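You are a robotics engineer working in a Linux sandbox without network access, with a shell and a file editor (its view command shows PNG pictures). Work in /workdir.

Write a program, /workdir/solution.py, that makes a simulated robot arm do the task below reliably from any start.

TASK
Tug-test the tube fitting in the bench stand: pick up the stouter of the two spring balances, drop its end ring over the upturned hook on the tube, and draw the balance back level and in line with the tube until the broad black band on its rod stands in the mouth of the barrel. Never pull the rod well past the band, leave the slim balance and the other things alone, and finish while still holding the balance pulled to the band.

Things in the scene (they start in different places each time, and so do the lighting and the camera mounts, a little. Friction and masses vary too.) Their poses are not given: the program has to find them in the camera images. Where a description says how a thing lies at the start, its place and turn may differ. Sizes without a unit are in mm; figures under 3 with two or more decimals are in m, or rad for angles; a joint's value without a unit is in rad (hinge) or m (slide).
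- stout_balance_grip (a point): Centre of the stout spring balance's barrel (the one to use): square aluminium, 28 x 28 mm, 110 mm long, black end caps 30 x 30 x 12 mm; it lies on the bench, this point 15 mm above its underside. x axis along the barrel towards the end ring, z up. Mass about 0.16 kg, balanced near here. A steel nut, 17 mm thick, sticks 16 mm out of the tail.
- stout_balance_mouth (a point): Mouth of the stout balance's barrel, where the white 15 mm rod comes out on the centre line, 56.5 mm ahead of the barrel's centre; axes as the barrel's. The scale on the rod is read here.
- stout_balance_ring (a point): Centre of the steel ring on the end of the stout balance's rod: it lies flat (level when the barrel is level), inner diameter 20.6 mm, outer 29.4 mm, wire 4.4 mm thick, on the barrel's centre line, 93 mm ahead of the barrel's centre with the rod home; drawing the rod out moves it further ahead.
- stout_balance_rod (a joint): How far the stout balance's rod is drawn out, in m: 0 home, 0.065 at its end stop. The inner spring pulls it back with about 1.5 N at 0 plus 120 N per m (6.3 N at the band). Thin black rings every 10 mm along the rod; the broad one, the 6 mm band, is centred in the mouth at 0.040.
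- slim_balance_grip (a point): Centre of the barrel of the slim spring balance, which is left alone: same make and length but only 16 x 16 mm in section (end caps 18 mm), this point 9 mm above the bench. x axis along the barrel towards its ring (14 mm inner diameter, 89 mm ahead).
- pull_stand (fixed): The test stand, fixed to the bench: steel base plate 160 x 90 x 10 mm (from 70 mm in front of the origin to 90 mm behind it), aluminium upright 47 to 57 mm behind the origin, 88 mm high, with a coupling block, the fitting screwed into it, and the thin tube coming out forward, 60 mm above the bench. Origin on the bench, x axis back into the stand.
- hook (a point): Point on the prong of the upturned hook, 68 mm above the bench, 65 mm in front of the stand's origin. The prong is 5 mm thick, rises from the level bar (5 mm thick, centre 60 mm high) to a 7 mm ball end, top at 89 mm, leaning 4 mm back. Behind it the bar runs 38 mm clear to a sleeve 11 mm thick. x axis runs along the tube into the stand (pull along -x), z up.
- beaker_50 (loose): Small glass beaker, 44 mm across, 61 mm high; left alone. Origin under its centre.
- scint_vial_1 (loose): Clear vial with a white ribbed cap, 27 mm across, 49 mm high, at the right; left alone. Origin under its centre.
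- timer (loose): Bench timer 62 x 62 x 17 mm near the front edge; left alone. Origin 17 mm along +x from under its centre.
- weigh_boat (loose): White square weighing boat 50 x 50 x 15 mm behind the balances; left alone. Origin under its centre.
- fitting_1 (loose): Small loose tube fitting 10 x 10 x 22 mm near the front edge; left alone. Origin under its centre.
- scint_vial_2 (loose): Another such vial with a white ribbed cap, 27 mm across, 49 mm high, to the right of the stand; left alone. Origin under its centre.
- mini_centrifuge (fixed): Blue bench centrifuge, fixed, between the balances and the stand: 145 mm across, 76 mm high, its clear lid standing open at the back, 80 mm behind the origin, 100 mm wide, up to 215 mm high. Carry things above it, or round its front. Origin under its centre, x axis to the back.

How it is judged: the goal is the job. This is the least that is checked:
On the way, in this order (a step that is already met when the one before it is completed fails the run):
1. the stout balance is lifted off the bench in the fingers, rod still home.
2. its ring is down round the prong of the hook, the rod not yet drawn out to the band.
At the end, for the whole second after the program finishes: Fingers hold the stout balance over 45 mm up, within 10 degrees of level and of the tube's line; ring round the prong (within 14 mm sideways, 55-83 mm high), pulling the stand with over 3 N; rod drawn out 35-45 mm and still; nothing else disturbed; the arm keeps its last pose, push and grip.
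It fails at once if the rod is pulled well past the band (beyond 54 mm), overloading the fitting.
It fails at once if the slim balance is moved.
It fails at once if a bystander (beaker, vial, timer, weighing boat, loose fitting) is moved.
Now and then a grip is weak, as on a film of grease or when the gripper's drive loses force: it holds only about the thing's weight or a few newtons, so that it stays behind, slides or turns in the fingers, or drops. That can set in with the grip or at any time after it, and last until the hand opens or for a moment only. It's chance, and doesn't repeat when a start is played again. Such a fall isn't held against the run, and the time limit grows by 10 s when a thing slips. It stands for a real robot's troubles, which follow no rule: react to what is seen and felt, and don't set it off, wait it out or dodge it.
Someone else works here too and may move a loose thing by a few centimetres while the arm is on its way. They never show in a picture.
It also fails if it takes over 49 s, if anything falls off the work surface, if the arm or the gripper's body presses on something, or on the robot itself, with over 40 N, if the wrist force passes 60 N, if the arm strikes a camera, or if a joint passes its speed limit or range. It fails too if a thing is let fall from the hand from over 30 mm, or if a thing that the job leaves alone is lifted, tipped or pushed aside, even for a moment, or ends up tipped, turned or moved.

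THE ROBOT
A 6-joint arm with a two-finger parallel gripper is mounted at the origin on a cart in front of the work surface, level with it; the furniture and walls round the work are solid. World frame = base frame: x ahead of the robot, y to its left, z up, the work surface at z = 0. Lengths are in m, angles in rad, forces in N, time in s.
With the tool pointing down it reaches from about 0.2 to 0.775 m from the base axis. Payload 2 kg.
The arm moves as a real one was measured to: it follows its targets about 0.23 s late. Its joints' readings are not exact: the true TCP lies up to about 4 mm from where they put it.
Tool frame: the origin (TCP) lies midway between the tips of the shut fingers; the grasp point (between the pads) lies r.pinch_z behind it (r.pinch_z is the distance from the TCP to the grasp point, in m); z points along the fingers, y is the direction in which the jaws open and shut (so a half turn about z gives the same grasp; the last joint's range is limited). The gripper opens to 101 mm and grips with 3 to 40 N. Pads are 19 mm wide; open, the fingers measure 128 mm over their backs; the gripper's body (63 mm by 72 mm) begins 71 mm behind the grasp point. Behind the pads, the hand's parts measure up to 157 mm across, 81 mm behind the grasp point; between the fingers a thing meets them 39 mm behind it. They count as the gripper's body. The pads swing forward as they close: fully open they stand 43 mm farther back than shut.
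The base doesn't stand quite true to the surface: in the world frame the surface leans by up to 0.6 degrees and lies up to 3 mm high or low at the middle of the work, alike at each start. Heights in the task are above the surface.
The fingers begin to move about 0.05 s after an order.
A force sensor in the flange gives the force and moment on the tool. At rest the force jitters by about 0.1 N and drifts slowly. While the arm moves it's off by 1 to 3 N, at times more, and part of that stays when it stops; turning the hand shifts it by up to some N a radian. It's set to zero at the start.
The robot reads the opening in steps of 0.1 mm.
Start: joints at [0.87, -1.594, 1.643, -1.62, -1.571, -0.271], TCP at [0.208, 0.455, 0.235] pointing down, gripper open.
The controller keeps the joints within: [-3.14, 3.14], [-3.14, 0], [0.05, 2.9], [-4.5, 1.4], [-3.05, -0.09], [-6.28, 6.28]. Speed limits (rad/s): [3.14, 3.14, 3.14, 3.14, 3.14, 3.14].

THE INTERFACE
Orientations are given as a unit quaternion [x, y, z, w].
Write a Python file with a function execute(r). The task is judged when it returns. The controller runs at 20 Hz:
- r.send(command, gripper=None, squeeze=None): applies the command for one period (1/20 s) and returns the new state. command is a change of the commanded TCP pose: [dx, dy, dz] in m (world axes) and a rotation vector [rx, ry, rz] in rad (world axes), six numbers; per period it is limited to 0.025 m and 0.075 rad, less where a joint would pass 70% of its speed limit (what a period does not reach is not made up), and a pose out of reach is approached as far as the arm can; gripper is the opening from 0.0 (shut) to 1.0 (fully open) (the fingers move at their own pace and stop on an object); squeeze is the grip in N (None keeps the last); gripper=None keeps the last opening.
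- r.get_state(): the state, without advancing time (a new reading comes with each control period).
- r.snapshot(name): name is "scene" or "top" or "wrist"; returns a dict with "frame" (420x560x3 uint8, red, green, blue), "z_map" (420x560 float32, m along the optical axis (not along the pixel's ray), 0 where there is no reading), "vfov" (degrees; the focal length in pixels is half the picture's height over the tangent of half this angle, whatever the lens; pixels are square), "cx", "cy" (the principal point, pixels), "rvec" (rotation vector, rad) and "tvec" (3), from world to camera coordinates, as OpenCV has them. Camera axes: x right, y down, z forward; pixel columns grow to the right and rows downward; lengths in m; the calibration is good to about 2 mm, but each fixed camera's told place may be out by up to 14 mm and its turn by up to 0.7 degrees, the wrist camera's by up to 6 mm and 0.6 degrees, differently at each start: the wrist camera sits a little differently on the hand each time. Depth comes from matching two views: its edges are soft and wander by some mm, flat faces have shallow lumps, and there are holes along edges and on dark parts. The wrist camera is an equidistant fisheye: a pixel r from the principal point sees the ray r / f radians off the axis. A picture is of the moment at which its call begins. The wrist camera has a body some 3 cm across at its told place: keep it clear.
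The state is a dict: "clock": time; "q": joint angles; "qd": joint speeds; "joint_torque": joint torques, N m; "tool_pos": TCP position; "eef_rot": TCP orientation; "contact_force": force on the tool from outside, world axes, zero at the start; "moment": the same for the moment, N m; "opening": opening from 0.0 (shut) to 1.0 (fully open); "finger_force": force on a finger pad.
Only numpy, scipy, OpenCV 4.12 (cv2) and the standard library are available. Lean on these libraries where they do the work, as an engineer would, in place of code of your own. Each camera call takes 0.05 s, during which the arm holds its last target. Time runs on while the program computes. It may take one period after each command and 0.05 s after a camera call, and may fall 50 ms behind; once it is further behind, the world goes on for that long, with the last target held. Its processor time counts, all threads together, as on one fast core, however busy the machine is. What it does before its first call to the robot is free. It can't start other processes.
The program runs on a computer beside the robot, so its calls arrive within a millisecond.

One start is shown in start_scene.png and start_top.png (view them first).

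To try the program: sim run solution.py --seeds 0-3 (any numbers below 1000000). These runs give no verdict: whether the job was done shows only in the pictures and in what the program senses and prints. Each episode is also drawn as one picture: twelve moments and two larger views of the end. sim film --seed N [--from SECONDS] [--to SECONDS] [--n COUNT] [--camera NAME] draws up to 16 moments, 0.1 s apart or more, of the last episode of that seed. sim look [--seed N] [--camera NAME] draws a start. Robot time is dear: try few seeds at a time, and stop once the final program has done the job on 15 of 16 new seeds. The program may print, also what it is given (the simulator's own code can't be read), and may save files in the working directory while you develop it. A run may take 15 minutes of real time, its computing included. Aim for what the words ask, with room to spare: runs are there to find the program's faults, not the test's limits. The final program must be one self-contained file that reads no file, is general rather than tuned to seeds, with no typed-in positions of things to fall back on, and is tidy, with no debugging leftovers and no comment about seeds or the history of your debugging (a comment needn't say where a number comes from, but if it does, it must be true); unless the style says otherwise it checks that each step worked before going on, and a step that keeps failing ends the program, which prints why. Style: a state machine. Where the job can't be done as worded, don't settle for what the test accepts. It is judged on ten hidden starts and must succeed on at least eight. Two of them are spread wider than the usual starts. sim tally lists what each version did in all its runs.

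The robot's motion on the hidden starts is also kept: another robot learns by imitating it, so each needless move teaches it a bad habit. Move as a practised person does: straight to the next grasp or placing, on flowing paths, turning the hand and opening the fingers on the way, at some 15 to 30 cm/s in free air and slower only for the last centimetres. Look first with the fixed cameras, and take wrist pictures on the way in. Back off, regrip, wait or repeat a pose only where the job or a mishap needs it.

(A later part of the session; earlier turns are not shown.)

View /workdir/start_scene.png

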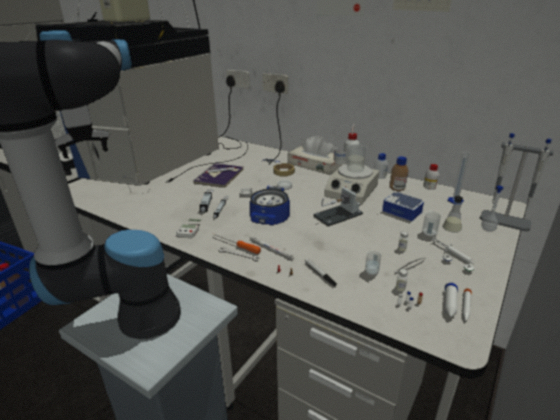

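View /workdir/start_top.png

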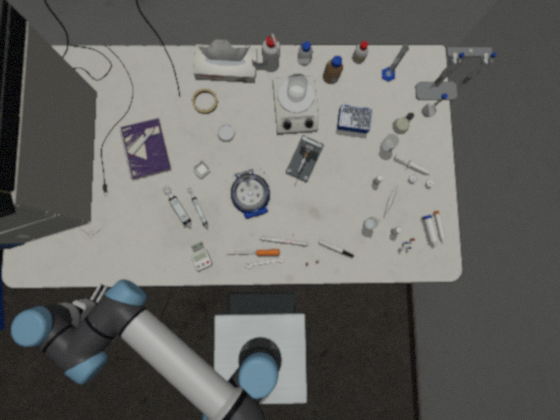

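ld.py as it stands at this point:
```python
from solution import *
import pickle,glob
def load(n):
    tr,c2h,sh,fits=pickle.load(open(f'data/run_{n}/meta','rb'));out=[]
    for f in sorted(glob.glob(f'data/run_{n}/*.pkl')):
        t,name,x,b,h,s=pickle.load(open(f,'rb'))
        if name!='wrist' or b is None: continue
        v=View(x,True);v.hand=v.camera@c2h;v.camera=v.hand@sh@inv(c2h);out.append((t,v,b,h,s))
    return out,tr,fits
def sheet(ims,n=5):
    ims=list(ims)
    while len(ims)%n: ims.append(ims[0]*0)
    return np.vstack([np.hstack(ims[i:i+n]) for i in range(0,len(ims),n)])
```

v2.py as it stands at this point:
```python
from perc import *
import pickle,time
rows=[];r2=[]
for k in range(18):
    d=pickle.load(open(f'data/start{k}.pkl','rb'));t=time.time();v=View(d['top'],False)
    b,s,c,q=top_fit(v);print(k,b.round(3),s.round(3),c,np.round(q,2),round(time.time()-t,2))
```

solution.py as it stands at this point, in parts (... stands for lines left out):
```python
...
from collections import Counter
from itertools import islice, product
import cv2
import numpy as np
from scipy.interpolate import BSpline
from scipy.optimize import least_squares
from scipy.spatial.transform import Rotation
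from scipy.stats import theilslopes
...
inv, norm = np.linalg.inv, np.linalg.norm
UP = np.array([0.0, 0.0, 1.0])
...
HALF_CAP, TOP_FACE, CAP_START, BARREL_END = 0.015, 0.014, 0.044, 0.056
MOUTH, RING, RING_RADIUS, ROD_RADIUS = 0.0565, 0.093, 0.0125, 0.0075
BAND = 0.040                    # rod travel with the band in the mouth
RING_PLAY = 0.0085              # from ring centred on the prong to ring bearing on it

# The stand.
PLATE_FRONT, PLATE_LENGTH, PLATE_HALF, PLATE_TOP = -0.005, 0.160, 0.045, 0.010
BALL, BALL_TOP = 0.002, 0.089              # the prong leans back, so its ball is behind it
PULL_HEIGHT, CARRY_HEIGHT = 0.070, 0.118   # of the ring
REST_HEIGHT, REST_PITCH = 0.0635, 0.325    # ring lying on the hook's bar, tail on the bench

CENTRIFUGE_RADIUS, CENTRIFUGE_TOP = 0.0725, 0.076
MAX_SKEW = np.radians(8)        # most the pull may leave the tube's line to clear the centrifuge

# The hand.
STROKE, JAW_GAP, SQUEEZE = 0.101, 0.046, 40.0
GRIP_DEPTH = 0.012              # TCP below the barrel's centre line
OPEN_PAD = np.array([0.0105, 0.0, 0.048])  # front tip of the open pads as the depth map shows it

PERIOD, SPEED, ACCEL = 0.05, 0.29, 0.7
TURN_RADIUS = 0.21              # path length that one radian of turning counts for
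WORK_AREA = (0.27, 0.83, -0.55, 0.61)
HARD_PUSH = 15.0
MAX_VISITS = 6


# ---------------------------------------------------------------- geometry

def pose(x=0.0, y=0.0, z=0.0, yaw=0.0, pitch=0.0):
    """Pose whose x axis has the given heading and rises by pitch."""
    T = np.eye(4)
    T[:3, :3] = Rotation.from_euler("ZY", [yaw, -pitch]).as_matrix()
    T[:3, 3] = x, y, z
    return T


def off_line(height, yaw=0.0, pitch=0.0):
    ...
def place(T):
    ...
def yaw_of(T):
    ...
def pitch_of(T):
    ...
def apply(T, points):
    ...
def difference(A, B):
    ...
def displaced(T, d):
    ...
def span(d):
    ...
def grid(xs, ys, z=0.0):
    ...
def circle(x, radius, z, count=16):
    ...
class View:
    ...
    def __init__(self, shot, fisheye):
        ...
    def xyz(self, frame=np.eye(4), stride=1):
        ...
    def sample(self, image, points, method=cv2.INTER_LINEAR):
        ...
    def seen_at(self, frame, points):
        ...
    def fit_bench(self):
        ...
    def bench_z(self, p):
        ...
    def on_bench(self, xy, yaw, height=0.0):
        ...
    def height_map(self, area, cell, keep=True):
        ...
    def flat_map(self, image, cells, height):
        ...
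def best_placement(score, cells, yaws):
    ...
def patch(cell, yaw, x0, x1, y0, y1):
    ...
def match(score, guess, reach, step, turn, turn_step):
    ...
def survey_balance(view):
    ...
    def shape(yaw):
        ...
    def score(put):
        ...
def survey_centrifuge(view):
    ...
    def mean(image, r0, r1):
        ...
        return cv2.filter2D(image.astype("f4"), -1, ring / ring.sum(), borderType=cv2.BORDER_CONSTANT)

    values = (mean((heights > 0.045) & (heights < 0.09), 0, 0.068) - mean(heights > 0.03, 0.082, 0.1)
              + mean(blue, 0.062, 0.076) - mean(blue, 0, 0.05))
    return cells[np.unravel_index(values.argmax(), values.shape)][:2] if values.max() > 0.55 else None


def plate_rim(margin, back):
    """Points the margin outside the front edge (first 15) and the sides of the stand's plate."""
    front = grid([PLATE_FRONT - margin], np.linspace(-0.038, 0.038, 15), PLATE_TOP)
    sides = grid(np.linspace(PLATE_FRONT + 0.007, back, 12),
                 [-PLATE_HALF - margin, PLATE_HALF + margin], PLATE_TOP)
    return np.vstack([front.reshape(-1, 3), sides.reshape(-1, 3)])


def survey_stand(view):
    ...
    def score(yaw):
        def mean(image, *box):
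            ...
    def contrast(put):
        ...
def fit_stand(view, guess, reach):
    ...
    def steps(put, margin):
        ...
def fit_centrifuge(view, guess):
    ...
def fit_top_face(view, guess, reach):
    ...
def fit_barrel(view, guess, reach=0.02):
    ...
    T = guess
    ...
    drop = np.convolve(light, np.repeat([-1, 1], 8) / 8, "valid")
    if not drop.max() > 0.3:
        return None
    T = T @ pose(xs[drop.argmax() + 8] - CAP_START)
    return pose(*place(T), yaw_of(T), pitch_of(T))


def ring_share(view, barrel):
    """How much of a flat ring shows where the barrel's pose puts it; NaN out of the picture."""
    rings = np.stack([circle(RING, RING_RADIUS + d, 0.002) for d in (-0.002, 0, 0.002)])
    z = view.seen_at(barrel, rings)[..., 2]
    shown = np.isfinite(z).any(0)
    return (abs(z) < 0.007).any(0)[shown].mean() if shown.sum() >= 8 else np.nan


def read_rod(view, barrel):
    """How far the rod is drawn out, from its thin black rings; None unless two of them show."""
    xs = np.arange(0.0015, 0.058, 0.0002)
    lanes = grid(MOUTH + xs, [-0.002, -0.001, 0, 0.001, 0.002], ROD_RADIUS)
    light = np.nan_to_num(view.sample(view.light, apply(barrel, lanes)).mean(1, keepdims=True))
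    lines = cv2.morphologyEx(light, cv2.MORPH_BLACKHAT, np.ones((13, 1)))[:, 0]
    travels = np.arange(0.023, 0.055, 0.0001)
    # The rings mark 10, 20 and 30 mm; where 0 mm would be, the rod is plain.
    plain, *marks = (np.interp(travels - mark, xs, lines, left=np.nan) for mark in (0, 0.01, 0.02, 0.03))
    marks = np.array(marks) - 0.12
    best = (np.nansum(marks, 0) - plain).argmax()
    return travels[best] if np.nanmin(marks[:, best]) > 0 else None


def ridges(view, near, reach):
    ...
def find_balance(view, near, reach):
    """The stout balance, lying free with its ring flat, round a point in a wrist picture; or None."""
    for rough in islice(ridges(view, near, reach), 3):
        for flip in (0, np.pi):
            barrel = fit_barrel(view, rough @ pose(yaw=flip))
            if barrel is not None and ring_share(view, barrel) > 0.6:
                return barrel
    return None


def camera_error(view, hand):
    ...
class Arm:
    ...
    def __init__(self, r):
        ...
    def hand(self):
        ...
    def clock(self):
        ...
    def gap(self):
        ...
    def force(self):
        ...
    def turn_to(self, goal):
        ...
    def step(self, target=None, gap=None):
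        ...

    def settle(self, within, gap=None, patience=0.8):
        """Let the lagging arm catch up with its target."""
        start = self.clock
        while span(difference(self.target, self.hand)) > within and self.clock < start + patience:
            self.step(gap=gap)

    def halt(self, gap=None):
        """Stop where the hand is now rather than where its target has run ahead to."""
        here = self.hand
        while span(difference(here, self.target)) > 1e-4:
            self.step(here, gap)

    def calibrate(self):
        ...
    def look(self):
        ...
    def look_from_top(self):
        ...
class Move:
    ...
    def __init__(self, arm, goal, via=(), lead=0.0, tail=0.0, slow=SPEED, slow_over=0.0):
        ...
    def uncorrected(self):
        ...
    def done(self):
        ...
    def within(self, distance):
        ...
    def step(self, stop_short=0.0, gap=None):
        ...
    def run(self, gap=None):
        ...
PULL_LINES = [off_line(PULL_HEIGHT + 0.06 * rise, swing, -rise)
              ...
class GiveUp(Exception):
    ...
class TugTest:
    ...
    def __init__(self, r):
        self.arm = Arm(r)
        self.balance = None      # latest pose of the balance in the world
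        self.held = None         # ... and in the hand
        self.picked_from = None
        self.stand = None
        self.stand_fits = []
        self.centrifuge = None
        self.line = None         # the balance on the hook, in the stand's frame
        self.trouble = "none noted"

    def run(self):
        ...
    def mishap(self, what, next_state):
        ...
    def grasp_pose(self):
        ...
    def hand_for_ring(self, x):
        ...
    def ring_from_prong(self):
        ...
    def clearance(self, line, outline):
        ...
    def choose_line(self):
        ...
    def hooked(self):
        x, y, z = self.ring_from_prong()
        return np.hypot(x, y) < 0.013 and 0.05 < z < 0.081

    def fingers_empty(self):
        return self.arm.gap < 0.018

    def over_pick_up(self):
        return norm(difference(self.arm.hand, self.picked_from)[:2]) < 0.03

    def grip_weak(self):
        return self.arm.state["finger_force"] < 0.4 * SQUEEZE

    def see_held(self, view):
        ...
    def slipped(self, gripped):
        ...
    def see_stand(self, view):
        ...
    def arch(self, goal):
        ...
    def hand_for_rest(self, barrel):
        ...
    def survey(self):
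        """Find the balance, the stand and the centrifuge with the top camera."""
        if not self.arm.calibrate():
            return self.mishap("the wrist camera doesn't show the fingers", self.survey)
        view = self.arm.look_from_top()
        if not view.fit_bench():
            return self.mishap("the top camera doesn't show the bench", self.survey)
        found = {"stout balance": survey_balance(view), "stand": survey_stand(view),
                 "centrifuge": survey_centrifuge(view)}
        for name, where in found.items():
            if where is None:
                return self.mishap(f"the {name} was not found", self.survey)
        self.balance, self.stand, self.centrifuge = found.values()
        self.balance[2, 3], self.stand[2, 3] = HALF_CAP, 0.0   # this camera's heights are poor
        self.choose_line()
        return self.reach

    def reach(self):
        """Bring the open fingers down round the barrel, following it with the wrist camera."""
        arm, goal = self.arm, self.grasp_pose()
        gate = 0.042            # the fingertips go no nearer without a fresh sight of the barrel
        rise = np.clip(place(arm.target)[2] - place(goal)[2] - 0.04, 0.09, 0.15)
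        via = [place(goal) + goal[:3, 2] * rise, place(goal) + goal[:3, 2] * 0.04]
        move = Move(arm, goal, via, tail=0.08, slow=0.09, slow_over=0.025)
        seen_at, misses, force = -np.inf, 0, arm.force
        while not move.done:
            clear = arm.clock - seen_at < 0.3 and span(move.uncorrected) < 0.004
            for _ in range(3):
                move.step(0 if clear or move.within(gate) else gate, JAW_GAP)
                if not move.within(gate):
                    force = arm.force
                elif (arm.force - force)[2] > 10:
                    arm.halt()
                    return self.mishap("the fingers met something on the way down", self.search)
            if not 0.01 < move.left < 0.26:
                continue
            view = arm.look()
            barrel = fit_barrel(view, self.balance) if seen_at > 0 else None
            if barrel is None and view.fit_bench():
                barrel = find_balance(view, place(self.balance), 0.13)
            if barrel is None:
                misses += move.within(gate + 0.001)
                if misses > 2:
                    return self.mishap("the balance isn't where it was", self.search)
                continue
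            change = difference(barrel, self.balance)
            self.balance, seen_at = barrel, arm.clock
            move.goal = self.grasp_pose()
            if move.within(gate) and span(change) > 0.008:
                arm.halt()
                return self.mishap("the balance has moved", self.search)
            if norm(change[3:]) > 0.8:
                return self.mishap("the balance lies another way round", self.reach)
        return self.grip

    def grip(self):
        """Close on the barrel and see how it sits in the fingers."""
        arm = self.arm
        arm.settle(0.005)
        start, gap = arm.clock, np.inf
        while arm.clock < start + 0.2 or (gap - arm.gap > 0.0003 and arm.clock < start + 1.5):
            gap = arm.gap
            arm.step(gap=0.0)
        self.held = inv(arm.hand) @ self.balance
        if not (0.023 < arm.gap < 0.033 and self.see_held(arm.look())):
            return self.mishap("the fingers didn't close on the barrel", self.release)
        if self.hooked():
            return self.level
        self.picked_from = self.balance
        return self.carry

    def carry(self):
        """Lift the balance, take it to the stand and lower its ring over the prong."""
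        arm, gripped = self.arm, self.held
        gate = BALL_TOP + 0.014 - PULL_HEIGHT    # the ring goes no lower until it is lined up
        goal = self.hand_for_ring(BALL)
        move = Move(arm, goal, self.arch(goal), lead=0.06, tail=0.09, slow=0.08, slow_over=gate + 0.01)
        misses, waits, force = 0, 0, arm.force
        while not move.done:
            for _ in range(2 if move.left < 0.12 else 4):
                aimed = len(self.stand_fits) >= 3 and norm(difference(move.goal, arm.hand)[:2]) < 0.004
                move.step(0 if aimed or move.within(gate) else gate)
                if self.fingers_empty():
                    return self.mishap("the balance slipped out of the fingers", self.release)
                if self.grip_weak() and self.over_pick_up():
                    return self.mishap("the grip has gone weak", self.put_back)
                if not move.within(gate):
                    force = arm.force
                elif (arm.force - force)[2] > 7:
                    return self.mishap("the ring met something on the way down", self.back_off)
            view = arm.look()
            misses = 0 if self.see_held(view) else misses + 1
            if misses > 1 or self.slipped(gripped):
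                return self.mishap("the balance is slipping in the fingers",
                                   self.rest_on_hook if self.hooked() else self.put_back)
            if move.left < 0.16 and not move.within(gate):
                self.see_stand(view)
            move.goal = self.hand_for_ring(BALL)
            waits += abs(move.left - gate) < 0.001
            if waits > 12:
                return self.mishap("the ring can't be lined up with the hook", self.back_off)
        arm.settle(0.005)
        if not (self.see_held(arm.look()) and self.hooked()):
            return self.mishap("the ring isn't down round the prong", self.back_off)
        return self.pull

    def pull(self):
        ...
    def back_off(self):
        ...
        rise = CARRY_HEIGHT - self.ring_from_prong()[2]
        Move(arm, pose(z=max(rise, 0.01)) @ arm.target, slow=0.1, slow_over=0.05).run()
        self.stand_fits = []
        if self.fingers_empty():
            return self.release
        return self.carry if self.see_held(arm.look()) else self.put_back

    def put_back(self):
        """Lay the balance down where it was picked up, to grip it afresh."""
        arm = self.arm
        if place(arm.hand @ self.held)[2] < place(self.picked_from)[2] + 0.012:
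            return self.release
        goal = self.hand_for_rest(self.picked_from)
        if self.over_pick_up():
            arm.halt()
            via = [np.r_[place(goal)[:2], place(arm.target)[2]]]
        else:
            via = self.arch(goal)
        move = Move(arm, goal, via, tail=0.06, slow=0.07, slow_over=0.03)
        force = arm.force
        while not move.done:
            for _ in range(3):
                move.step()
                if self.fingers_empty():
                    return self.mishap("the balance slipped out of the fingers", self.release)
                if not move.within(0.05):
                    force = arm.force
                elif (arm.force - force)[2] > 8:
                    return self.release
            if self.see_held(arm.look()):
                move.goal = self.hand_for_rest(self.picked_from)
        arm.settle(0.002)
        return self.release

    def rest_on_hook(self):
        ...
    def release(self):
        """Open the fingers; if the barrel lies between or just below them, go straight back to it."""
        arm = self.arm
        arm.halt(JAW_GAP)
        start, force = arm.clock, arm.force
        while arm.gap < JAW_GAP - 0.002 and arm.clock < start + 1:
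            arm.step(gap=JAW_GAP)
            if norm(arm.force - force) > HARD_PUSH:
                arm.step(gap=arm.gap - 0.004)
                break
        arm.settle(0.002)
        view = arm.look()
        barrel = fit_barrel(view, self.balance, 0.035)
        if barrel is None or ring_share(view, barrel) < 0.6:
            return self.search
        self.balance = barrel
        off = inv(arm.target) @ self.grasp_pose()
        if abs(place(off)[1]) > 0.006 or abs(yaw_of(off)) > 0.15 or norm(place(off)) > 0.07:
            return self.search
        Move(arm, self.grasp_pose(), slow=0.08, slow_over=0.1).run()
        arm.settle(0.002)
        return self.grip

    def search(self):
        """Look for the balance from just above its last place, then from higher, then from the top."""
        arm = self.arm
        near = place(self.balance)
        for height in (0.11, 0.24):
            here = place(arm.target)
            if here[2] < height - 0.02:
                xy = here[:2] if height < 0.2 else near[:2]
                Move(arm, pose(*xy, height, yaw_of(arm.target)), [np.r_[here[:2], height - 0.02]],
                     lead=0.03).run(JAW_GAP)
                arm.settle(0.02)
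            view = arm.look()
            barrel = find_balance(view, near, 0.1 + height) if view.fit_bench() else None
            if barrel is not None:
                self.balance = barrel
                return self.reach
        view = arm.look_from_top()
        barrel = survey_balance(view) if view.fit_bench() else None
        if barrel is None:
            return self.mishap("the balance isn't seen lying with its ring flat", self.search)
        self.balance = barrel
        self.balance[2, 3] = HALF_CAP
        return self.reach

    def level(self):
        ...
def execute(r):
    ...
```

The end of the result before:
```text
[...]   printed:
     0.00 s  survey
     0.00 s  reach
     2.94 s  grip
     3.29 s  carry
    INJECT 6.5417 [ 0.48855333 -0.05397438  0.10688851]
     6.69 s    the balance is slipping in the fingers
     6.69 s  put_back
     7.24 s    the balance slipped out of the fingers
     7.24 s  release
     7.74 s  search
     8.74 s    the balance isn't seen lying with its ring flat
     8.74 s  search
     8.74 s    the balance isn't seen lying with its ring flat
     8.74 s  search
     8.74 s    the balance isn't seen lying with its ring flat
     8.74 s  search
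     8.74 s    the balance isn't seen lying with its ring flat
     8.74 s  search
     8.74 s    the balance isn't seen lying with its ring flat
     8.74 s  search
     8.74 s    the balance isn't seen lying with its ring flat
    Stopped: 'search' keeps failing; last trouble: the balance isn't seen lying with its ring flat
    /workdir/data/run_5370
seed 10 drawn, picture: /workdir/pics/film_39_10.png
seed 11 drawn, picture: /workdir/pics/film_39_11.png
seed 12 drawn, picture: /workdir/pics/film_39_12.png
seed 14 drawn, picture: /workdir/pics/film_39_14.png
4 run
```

```bash
cd /workdir; cat > v12.py <<'E'
from ld import *
import sys
ims=[]
for n in sys.argv[1:]:
    o,tr,f=load(n);ts=[x[0] for x in o]
    k=[i for i in range(len(o)) if o[i][1].hand[2,3]>.2 and o[i][0]>5][0]
    ims+=[o[i][1].rgb[...,::-1] for i in(k-3,k-1,k)]
cv2.imwrite('a.png',sheet(ims,3))
E
python3 v12.py 5194 5264 5245 5370
```

View /workdir/a.png

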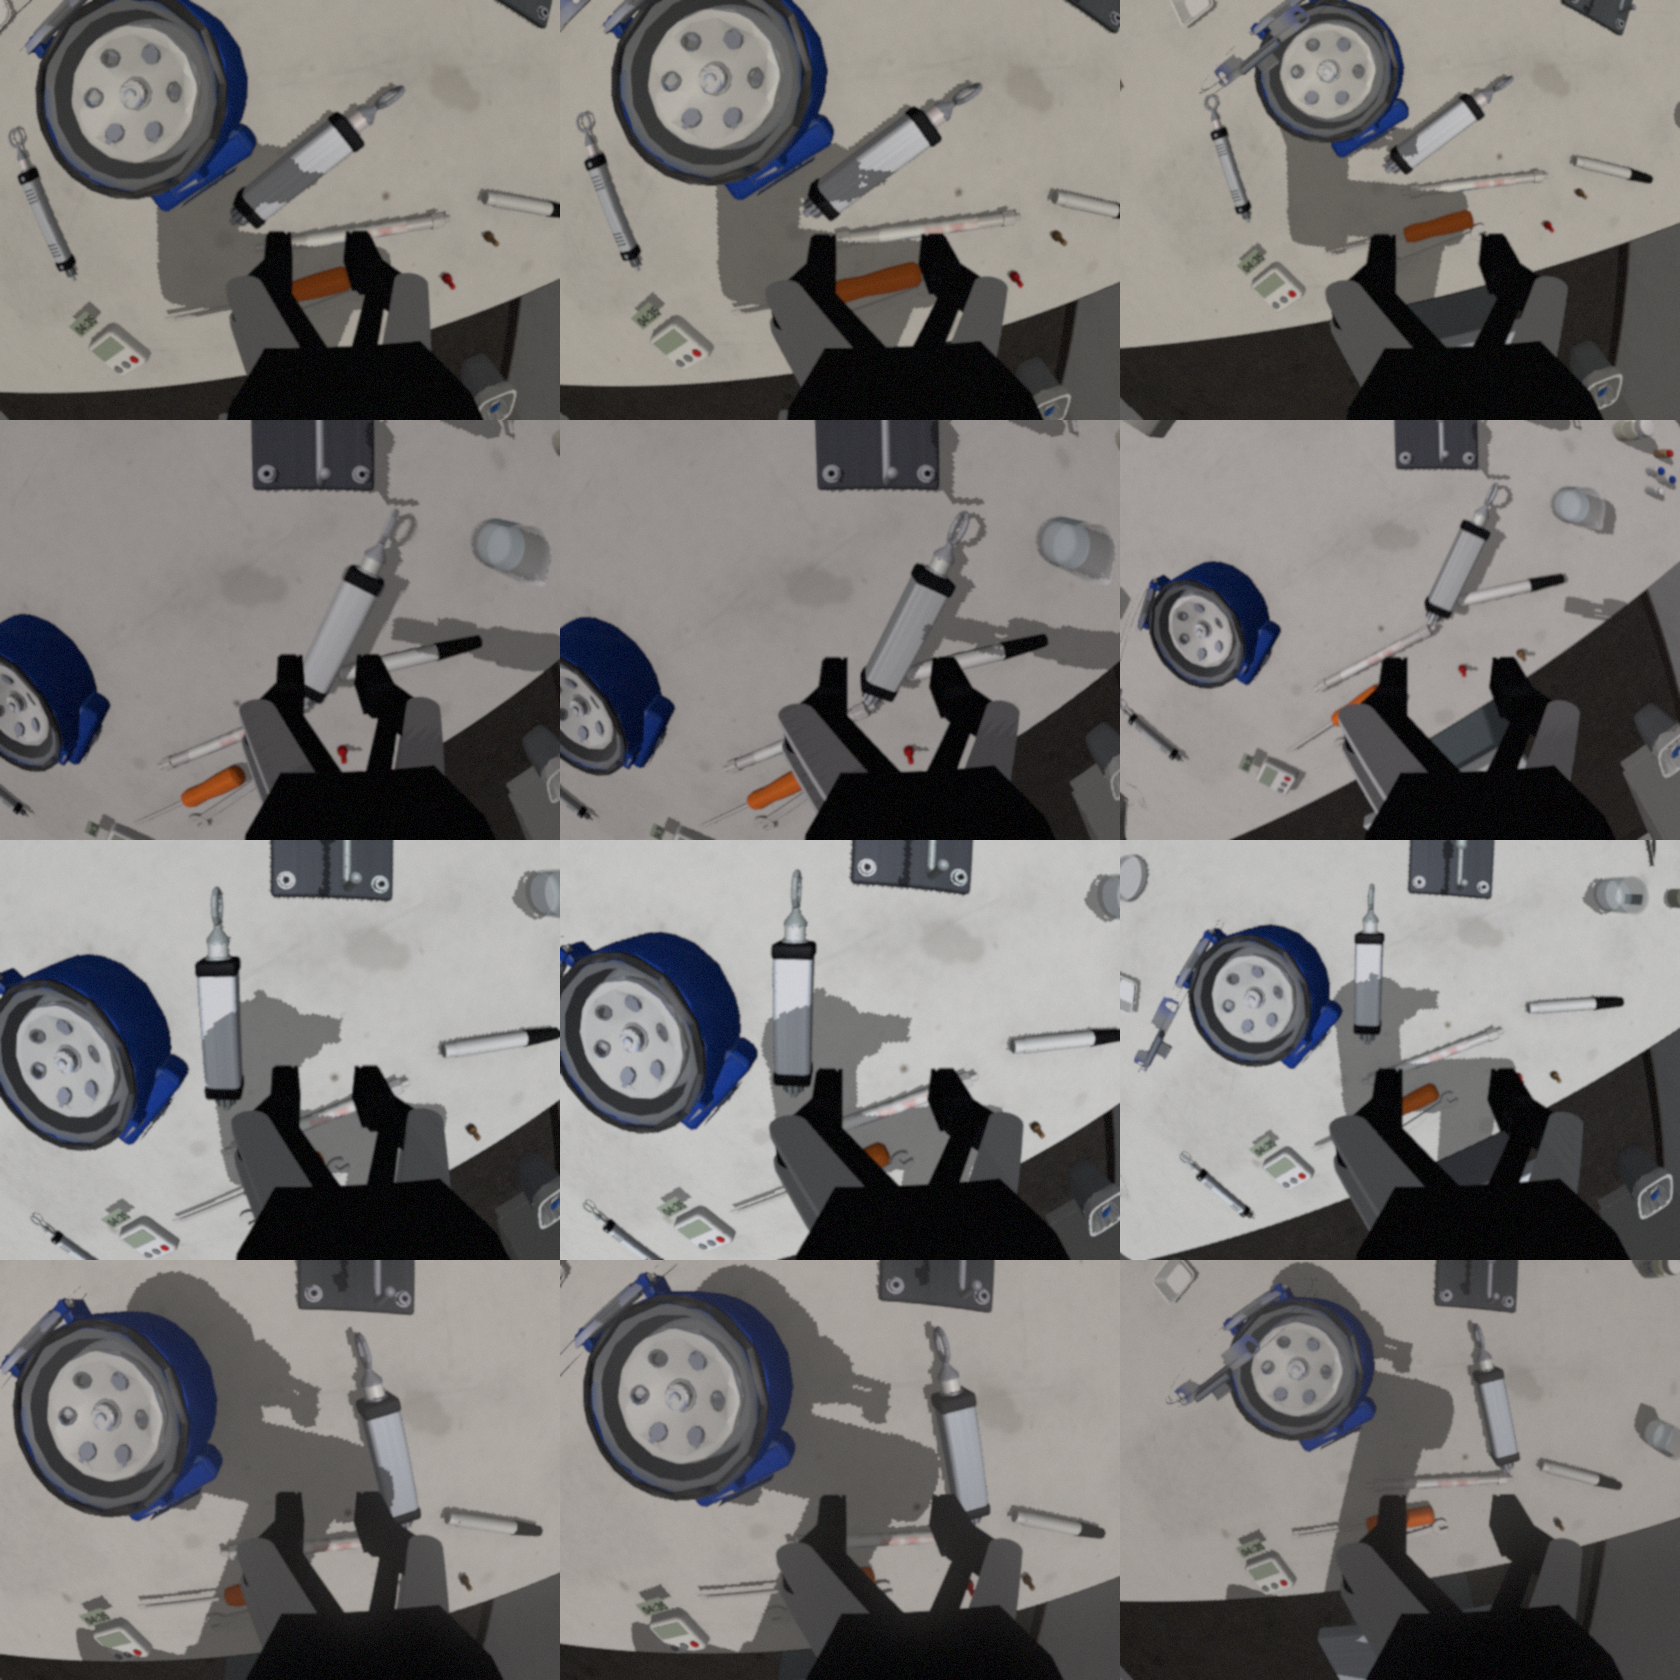

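```bash
cd /workdir; python3 - <<'E'
s=open('solution.py').read()
def rep(a,b):
    global s
    assert s.count(a)==1,a
    s=s.replace(a,b)
rep("def pose(x=0.0, y=0.0, z=0.0, yaw=0.0, pitch=0.0):","def pose(x=0.0, y=0.0, z=0.0, yaw=0.0, pitch=0.0, roll=0.0):")
rep('from_euler("ZY", [yaw, -pitch])','from_euler("ZYX", [yaw, -pitch, roll])')
a=s.index("def ring_share");b=s.index("def read_rod")
s=s[:a]+'''def ring_lie(view, barrel):
    """Whether the ring shows "flat" or "upright" ahead of the barrel; None if it doesn't show."""
    shares = {}
    flat = np.stack([circle(RING, RING_RADIUS + d, 0.002) for d in (-0.002, 0, 0.002)])
    upright = np.stack([circle(RING, RING_RADIUS, y)[1:8, [0, 2, 1]] for y in (-0.002, 0, 0.002)])
    for lie, points in (("flat", flat), ("upright", upright)):
        miss = abs(view.seen_at(barrel, points) - points)[..., 2]
        shown = np.isfinite(miss).any(0)
        shares[lie] = (miss < 0.007).any(0)[shown].mean() if shown.mean() >= 0.5 else 0
    lie = max(shares, key=shares.get)
    return lie if shares[lie] > 0.6 else None


'''+s[b:]
rep('''"""The stout balance, lying free with its ring flat, round a point in a wrist picture; or None."""''',
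    '''"""The stout balance, lying free round a point in a wrist picture; None if it isn't seen."""''')
rep("if barrel is not None and ring_share(view, barrel) > 0.6:","if barrel is not None and ring_lie(view, barrel):")
rep("def plate_rim",'''def find_room_to_roll(view, balance, centrifuge, near):
    """Nearest clear place in the top picture to roll the balance over, and the side to lean to."""
    cell = 0.005
    cells, heights = view.height_map(WORK_AREA, cell)
    light = view.flat_map(view.light, cells, 0.0)
    heights = cv2.medianBlur(heights, 3)
    small_things = cv2.morphologyEx(light, cv2.MORPH_BLACKHAT, np.ones((5, 5))) > 0.25
    heights[small_things] = np.maximum(heights[small_things], 0.022)
    x, y, _ = np.moveaxis(apply(inv(balance), cells), -1, 0)
    heights[(x > -0.085) & (x < 0.12) & (abs(y) < 0.03)] = 0        # where the balance itself lay
    heights[norm(cells[..., :2] - centrifuge - [0.08, 0], axis=2) < 0.07] = 0.215    # the clear lid
    heights = cv2.dilate(heights, np.ones((7, 7)))
    footprint = grid(np.arange(-0.075, 0.13, 0.02), np.arange(-0.04, 0.07, 0.02), 0.009)
    hand = grid(np.arange(0.05, 0.22, 0.02), np.arange(0.08, 0.4, 0.02))
    hand[..., 2] = hand[..., 1] / np.tan(ROLL_OVER) - 0.035
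    envelope = np.vstack([footprint.reshape(-1, 3), hand.reshape(-1, 3)])
    spots = cells[::3, ::3].reshape(-1, 3)
    spots = spots[(spots[:, 0] > 0.38) & (norm(spots + [RING, 0, 0], axis=1) < 0.75)]
    options = []
    for lean in (-1, 1):
        index = (spots[:, None, :2] + envelope[:, :2] * [1, lean] - cells[0, 0, :2]) / cell
        below = cv2.remap(heights, index[..., ::-1].astype("f4"), None, cv2.INTER_NEAREST, borderValue=1)
        options += [(spot[:2], lean) for spot in spots[(below < envelope[:, 2]).all(1)]]
    return min(options, key=lambda option: norm(option[0] - near[:2]), default=None)


def plate_rim''')
rep("CENTRIFUGE_RADIUS, CENTRIFUGE_TOP =","ROLL_OVER = np.radians(58)      # well past the 45 degrees at which the square barrel tips\nCENTRIFUGE_RADIUS, CENTRIFUGE_TOP =")
rep("""        self.picked_from = None
""","""        self.on_side = False     # after a fall it may lie with its ring upright
        self.lay_down = None     # where to lay it down if need be
        self.lean = None         # the side with room to roll it over there
        self.first_look = None   # top picture of the start, and the balance and centrifuge in it
""")
s=s.replace("self.picked_from","self.lay_down").replace("over_pick_up","over_lay_down")
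rep("        self.balance[2, 3], self.stand[2, 3] =","        self.first_look = view, self.balance, self.centrifuge\n        self.balance[2, 3], self.stand[2, 3] =")
rep("""            change = difference(barrel, self.balance)
""","""            if seen_at < 0:
                self.on_side = ring_lie(view, barrel) == "upright"
            change = difference(barrel, self.balance)
""")
rep("""        self.lay_down = self.balance
        return self.carry
""","""        if self.on_side:
            return self.mishap("the balance lies on its side", self.make_room)
        self.lay_down = self.balance
        return self.carry
""")
a=s.index("    def put_back");b=s.index("        move = Move(arm, goal, via, tail=0.06")
s=s[:a]+'''    def make_room(self):
        """Choose where to take a balance that lies on its side."""
        room = find_room_to_roll(*self.first_look, place(self.balance))
        if room is None:
            raise GiveUp("there is no room on the bench to roll the balance over")
        xy, self.lean = room
        self.lay_down = self.arm.bench.on_bench(xy, 0.0, HALF_CAP)
        return self.put_down

    def put_down(self):
        """Lay the balance on the bench, to take hold of it afresh."""
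        arm = self.arm
        goal = self.hand_for_rest(self.lay_down)
        if not self.over_lay_down():
            via = self.arch(goal)
        elif place(arm.hand @ self.held)[2] < place(self.lay_down)[2] + 0.012 and not self.on_side:
            return self.release
        else:
            arm.halt()
            via = [np.r_[place(goal)[:2], place(arm.target)[2]]]
'''+s[b:]
s=s.replace("self.put_back","self.put_down")
s=s.replace("self.arm.bench.on_bench(xy, 0.0, HALF_CAP)","pose(*xy, self.bench_z + HALF_CAP)")
rep("        self.lean = None ","        self.bench_z = None      # the bench's height where the balance first lay\n        self.lean = None ")
rep("""        if self.hooked():
            return self.level
""","""        if self.bench_z is None:
            self.bench_z = place(self.balance)[2] - HALF_CAP
        if self.hooked():
            return self.level
""")
rep("""        if barrel is None or ring_share(view, barrel) < 0.6:
            return self.search
        self.balance = barrel
""","""        lie = None if barrel is None else ring_lie(view, barrel)
        if lie is None:
            return self.search
        self.balance, self.on_side = barrel, lie == "upright"
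""")
rep("""        Move(arm, self.grasp_pose(), slow=0.08, slow_over=0.1).run()
        arm.settle(0.002)
        return self.grip
""","""        if self.on_side and self.lean and span(difference(barrel, self.lay_down)) < 0.02:
            return self.roll_over
        if not Move(arm, self.grasp_pose(), slow=0.08, slow_over=0.1).run():
            return self.mishap("the fingers met something on the way back", self.search)
        arm.settle(0.002)
        return self.grip

    def roll_over(self):
        \"\"\"Pinch the upright ring, tip the barrel over its edge and let it settle on the next face.\"\"\"
        arm, lean = self.arm, self.lean
        edge = pose(0, lean * HALF_CAP, -HALF_CAP)
        pinch = pose(RING + 0.008, 0, -0.003)
        self.lean = None
        if not Move(arm, self.balance @ pinch, slow=0.08, slow_over=0.03).run():
            return self.mishap("the fingers met something on the way to the ring", self.search)
        arm.settle(0.002)
        arm.close()
        if not 0.002 < arm.gap < 0.008:
            return self.mishap("the fingers didn't close on the ring", self.search)
        arc = [pose(z=0.002) @ self.balance @ edge @ pose(roll=-lean * angle) @ inv(edge) @ pinch
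               for angle in np.linspace(0, ROLL_OVER, 5)]
        Move(arm, arc[-1], [place(T) for T in arc[1:-1]], slow=0.15, slow_over=0.3).run()
        arm.settle(0.003)
        for _ in range(4):
            arm.step(gap=0.011)
        Move(arm, arm.target @ pose(z=0.04), slow=0.08, slow_over=0.1).run()
        above = self.balance @ edge @ pose(0, lean * HALF_CAP, 0.11)
        Move(arm, above, [place(arm.target) + UP * 0.05], lead=0.01).run(JAW_GAP)
        arm.settle(0.02)
        return self.search
""")
rep("""        start, gap = arm.clock, np.inf
        while arm.clock < start + 0.2 or (gap - arm.gap > 0.0003 and arm.clock < start + 1.5):
            gap = arm.gap
            arm.step(gap=0.0)
""","        arm.close()\n")
rep("    def halt(self",'''    def close(self):
        """Close the fingers until they stop."""
        start, gap = self.clock, np.inf
        while self.clock < start + 0.2 or (gap - self.gap > 0.0003 and self.clock < start + 1.5):
            gap = self.gap
            self.step(gap=0.0)

    def halt(self''')
rep("the balance isn't seen lying with its ring flat","the balance is nowhere to be seen")
rep("""                     lead=0.03).run(JAW_GAP)""","""                     lead=0.03).run(JAW_GAP)""")
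rep("MAX_VISITS = 6","MAX_VISITS = 8")
open('solution.py','w').write(s)
E
sed -i 's/picked_from/lay_down/' f_drop.py
cat > v13.py <<'E'
from ld import *
import time
for n in ('5194','5264','5245','5370'):
    o,tr,f=load(n)
    k=[i for i in range(len(o)) if o[i][1].hand[2,3]>.2 and o[i][0]>5][0]
    for i in(k-1,k):
        t,v,b,h,s=o[i];v.fit_bench();t0=time.time();T=find_balance(v,place(b),.21)
        print(n,None if T is None else (place(T).round(3),round(yaw_of(T),2),round(pitch_of(T),3),ring_lie(v,T)),round(time.time()-t0,3))
for k in range(18):
    d=pickle.load(open(f'data/start{k}.pkl','rb'));v=View(d['top'],False);v.fit_bench();b=survey_balance(v);c=survey_centrifuge(v);t0=time.time()
    print(k,find_room_to_roll(v,b,c,np.array([.48,-.08])),round(time.time()-t0,3))
E
python3 v13.py
```

```text
5194 (array([ 0.488, -0.056,  0.015]), np.float64(-1.17), np.float64(-0.015), 'upright') 0.025
5194 (array([ 0.489, -0.056,  0.016]), np.float64(-1.18), np.float64(-0.011), 'upright') 0.022
5264 None 0.023
5264 None 0.031
5245 (array([ 0.529, -0.075,  0.016]), np.float64(-0.59), np.float64(-0.001), 'upright') 0.024
5245 (array([ 0.529, -0.074,  0.015]), np.float64(-0.57), np.float64(0.002), 'upright') 0.023
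5370 (array([ 0.486, -0.165,  0.014]), np.float64(0.08), np.float64(0.009), 'upright') 0.018
5370 (array([ 0.487, -0.164,  0.014]), np.float64(0.09), np.float64(0.009), 'upright') 0.017
0 None 0.015
1 None 0.014
2 None 0.015
3 (array([0.45 , 0.515]), -1) 0.015
4 None 0.015
5 (array([0.42, 0.5 ]), -1) 0.015
6 (array([0.39 , 0.485]), -1) 0.014
7 (array([0.48, 0.17]), 1) 0.015
8 (array([0.42, 0.5 ]), -1) 0.014
9 (array([0.39 , 0.485]), -1) 0.015
10 (array([0.405, 0.5  ]), -1) 0.015
11 (array([ 0.495, -0.115]), -1) 0.015
12 (array([0.525, 0.2  ]), 1) 0.014
13 None 0.015
14 (array([0.405, 0.53 ]), -1) 0.015
15 (array([0.465, 0.185]), 1) 0.014
16 (array([0.42 , 0.485]), -1) 0.015
17 (array([0.435, 0.515]), -1) 0.014
```

```bash
cd /workdir; cat > v14.py <<'E'
from ld import *
import solution as S
o,tr,f=load('5264')
k=[i for i in range(len(o)) if o[i][1].hand[2,3]>.2 and o[i][0]>5][0]
ims=[]
for i in(k-1,k):
    t,v,b,h,s=o[i];v.fit_bench()
    for r in islice(ridges(v,place(b),.21),3):
        for fl in(0,np.pi):
            T=fit_barrel(v,r@pose(yaw=fl));print(place(r),yaw_of(r),None if T is None else(place(T),pitch_of(T),ring_lie(v,T)))
    ims.append(cv2.applyColorMap(np.clip(np.nan_to_num(v.height)*5000,0,255).astype('u1'),cv2.COLORMAP_TURBO))
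cv2.imwrite('b.png',np.hstack(ims))
od=cv2.dilate;ims=[]
def dl(a,k):
    r=od(a,k);ims.append(cv2.resize(cv2.applyColorMap(np.clip(r[::-1,::-1]*6000,0,255).astype('u1'),cv2.COLORMAP_TURBO),None,fx=3,fy=3,interpolation=0));return r
cv2.dilate=dl
for k in (0,1,2,4,13,3):
    d=pickle.load(open(f'data/start{k}.pkl','rb'));v=View(d['top'],False);v.fit_bench();b=survey_balance(v);c=survey_centrifuge(v)
    find_room_to_roll(v,b,c,np.array([.48,-.08]))
cv2.imwrite('a.png',sheet(ims,2))
E
python3 v14.py
```

View /workdir/a.png

View /workdir/b.png

```text
[ 0.56534276 -0.02577914  0.05922261] 2.9670597283903604 None
[ 0.56534276 -0.02577914  0.05922261] 2.9670597283903604 None
[ 0.53034276 -0.00577914  0.06357703] 2.6179938779914944 None
[ 0.53034276 -0.00577914  0.06357703] 2.6179938779914944 None
[ 0.44284276 -0.24827914  0.07284252] 2.0943951023931953 None
[ 0.44284276 -0.24827914  0.07284252] 2.0943951023931953 None
[ 0.56534276 -0.02577914  0.05484716] 2.9670597283903604 None
[ 0.56534276 -0.02577914  0.05484716] 2.9670597283903604 None
[ 0.44034276 -0.24327914  0.01580397] 2.0943951023931953 (array([ 0.44326202, -0.24047388,  0.01407591]), np.float64(-0.0021343234078046976), None)
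[ 0.44034276 -0.24327914  0.01580397] 2.0943951023931953 None
[ 0.53034276 -0.00577914  0.06495594] 2.6179938779914944 None
[ 0.53034276 -0.00577914  0.06495594] 2.6179938779914944 None
```

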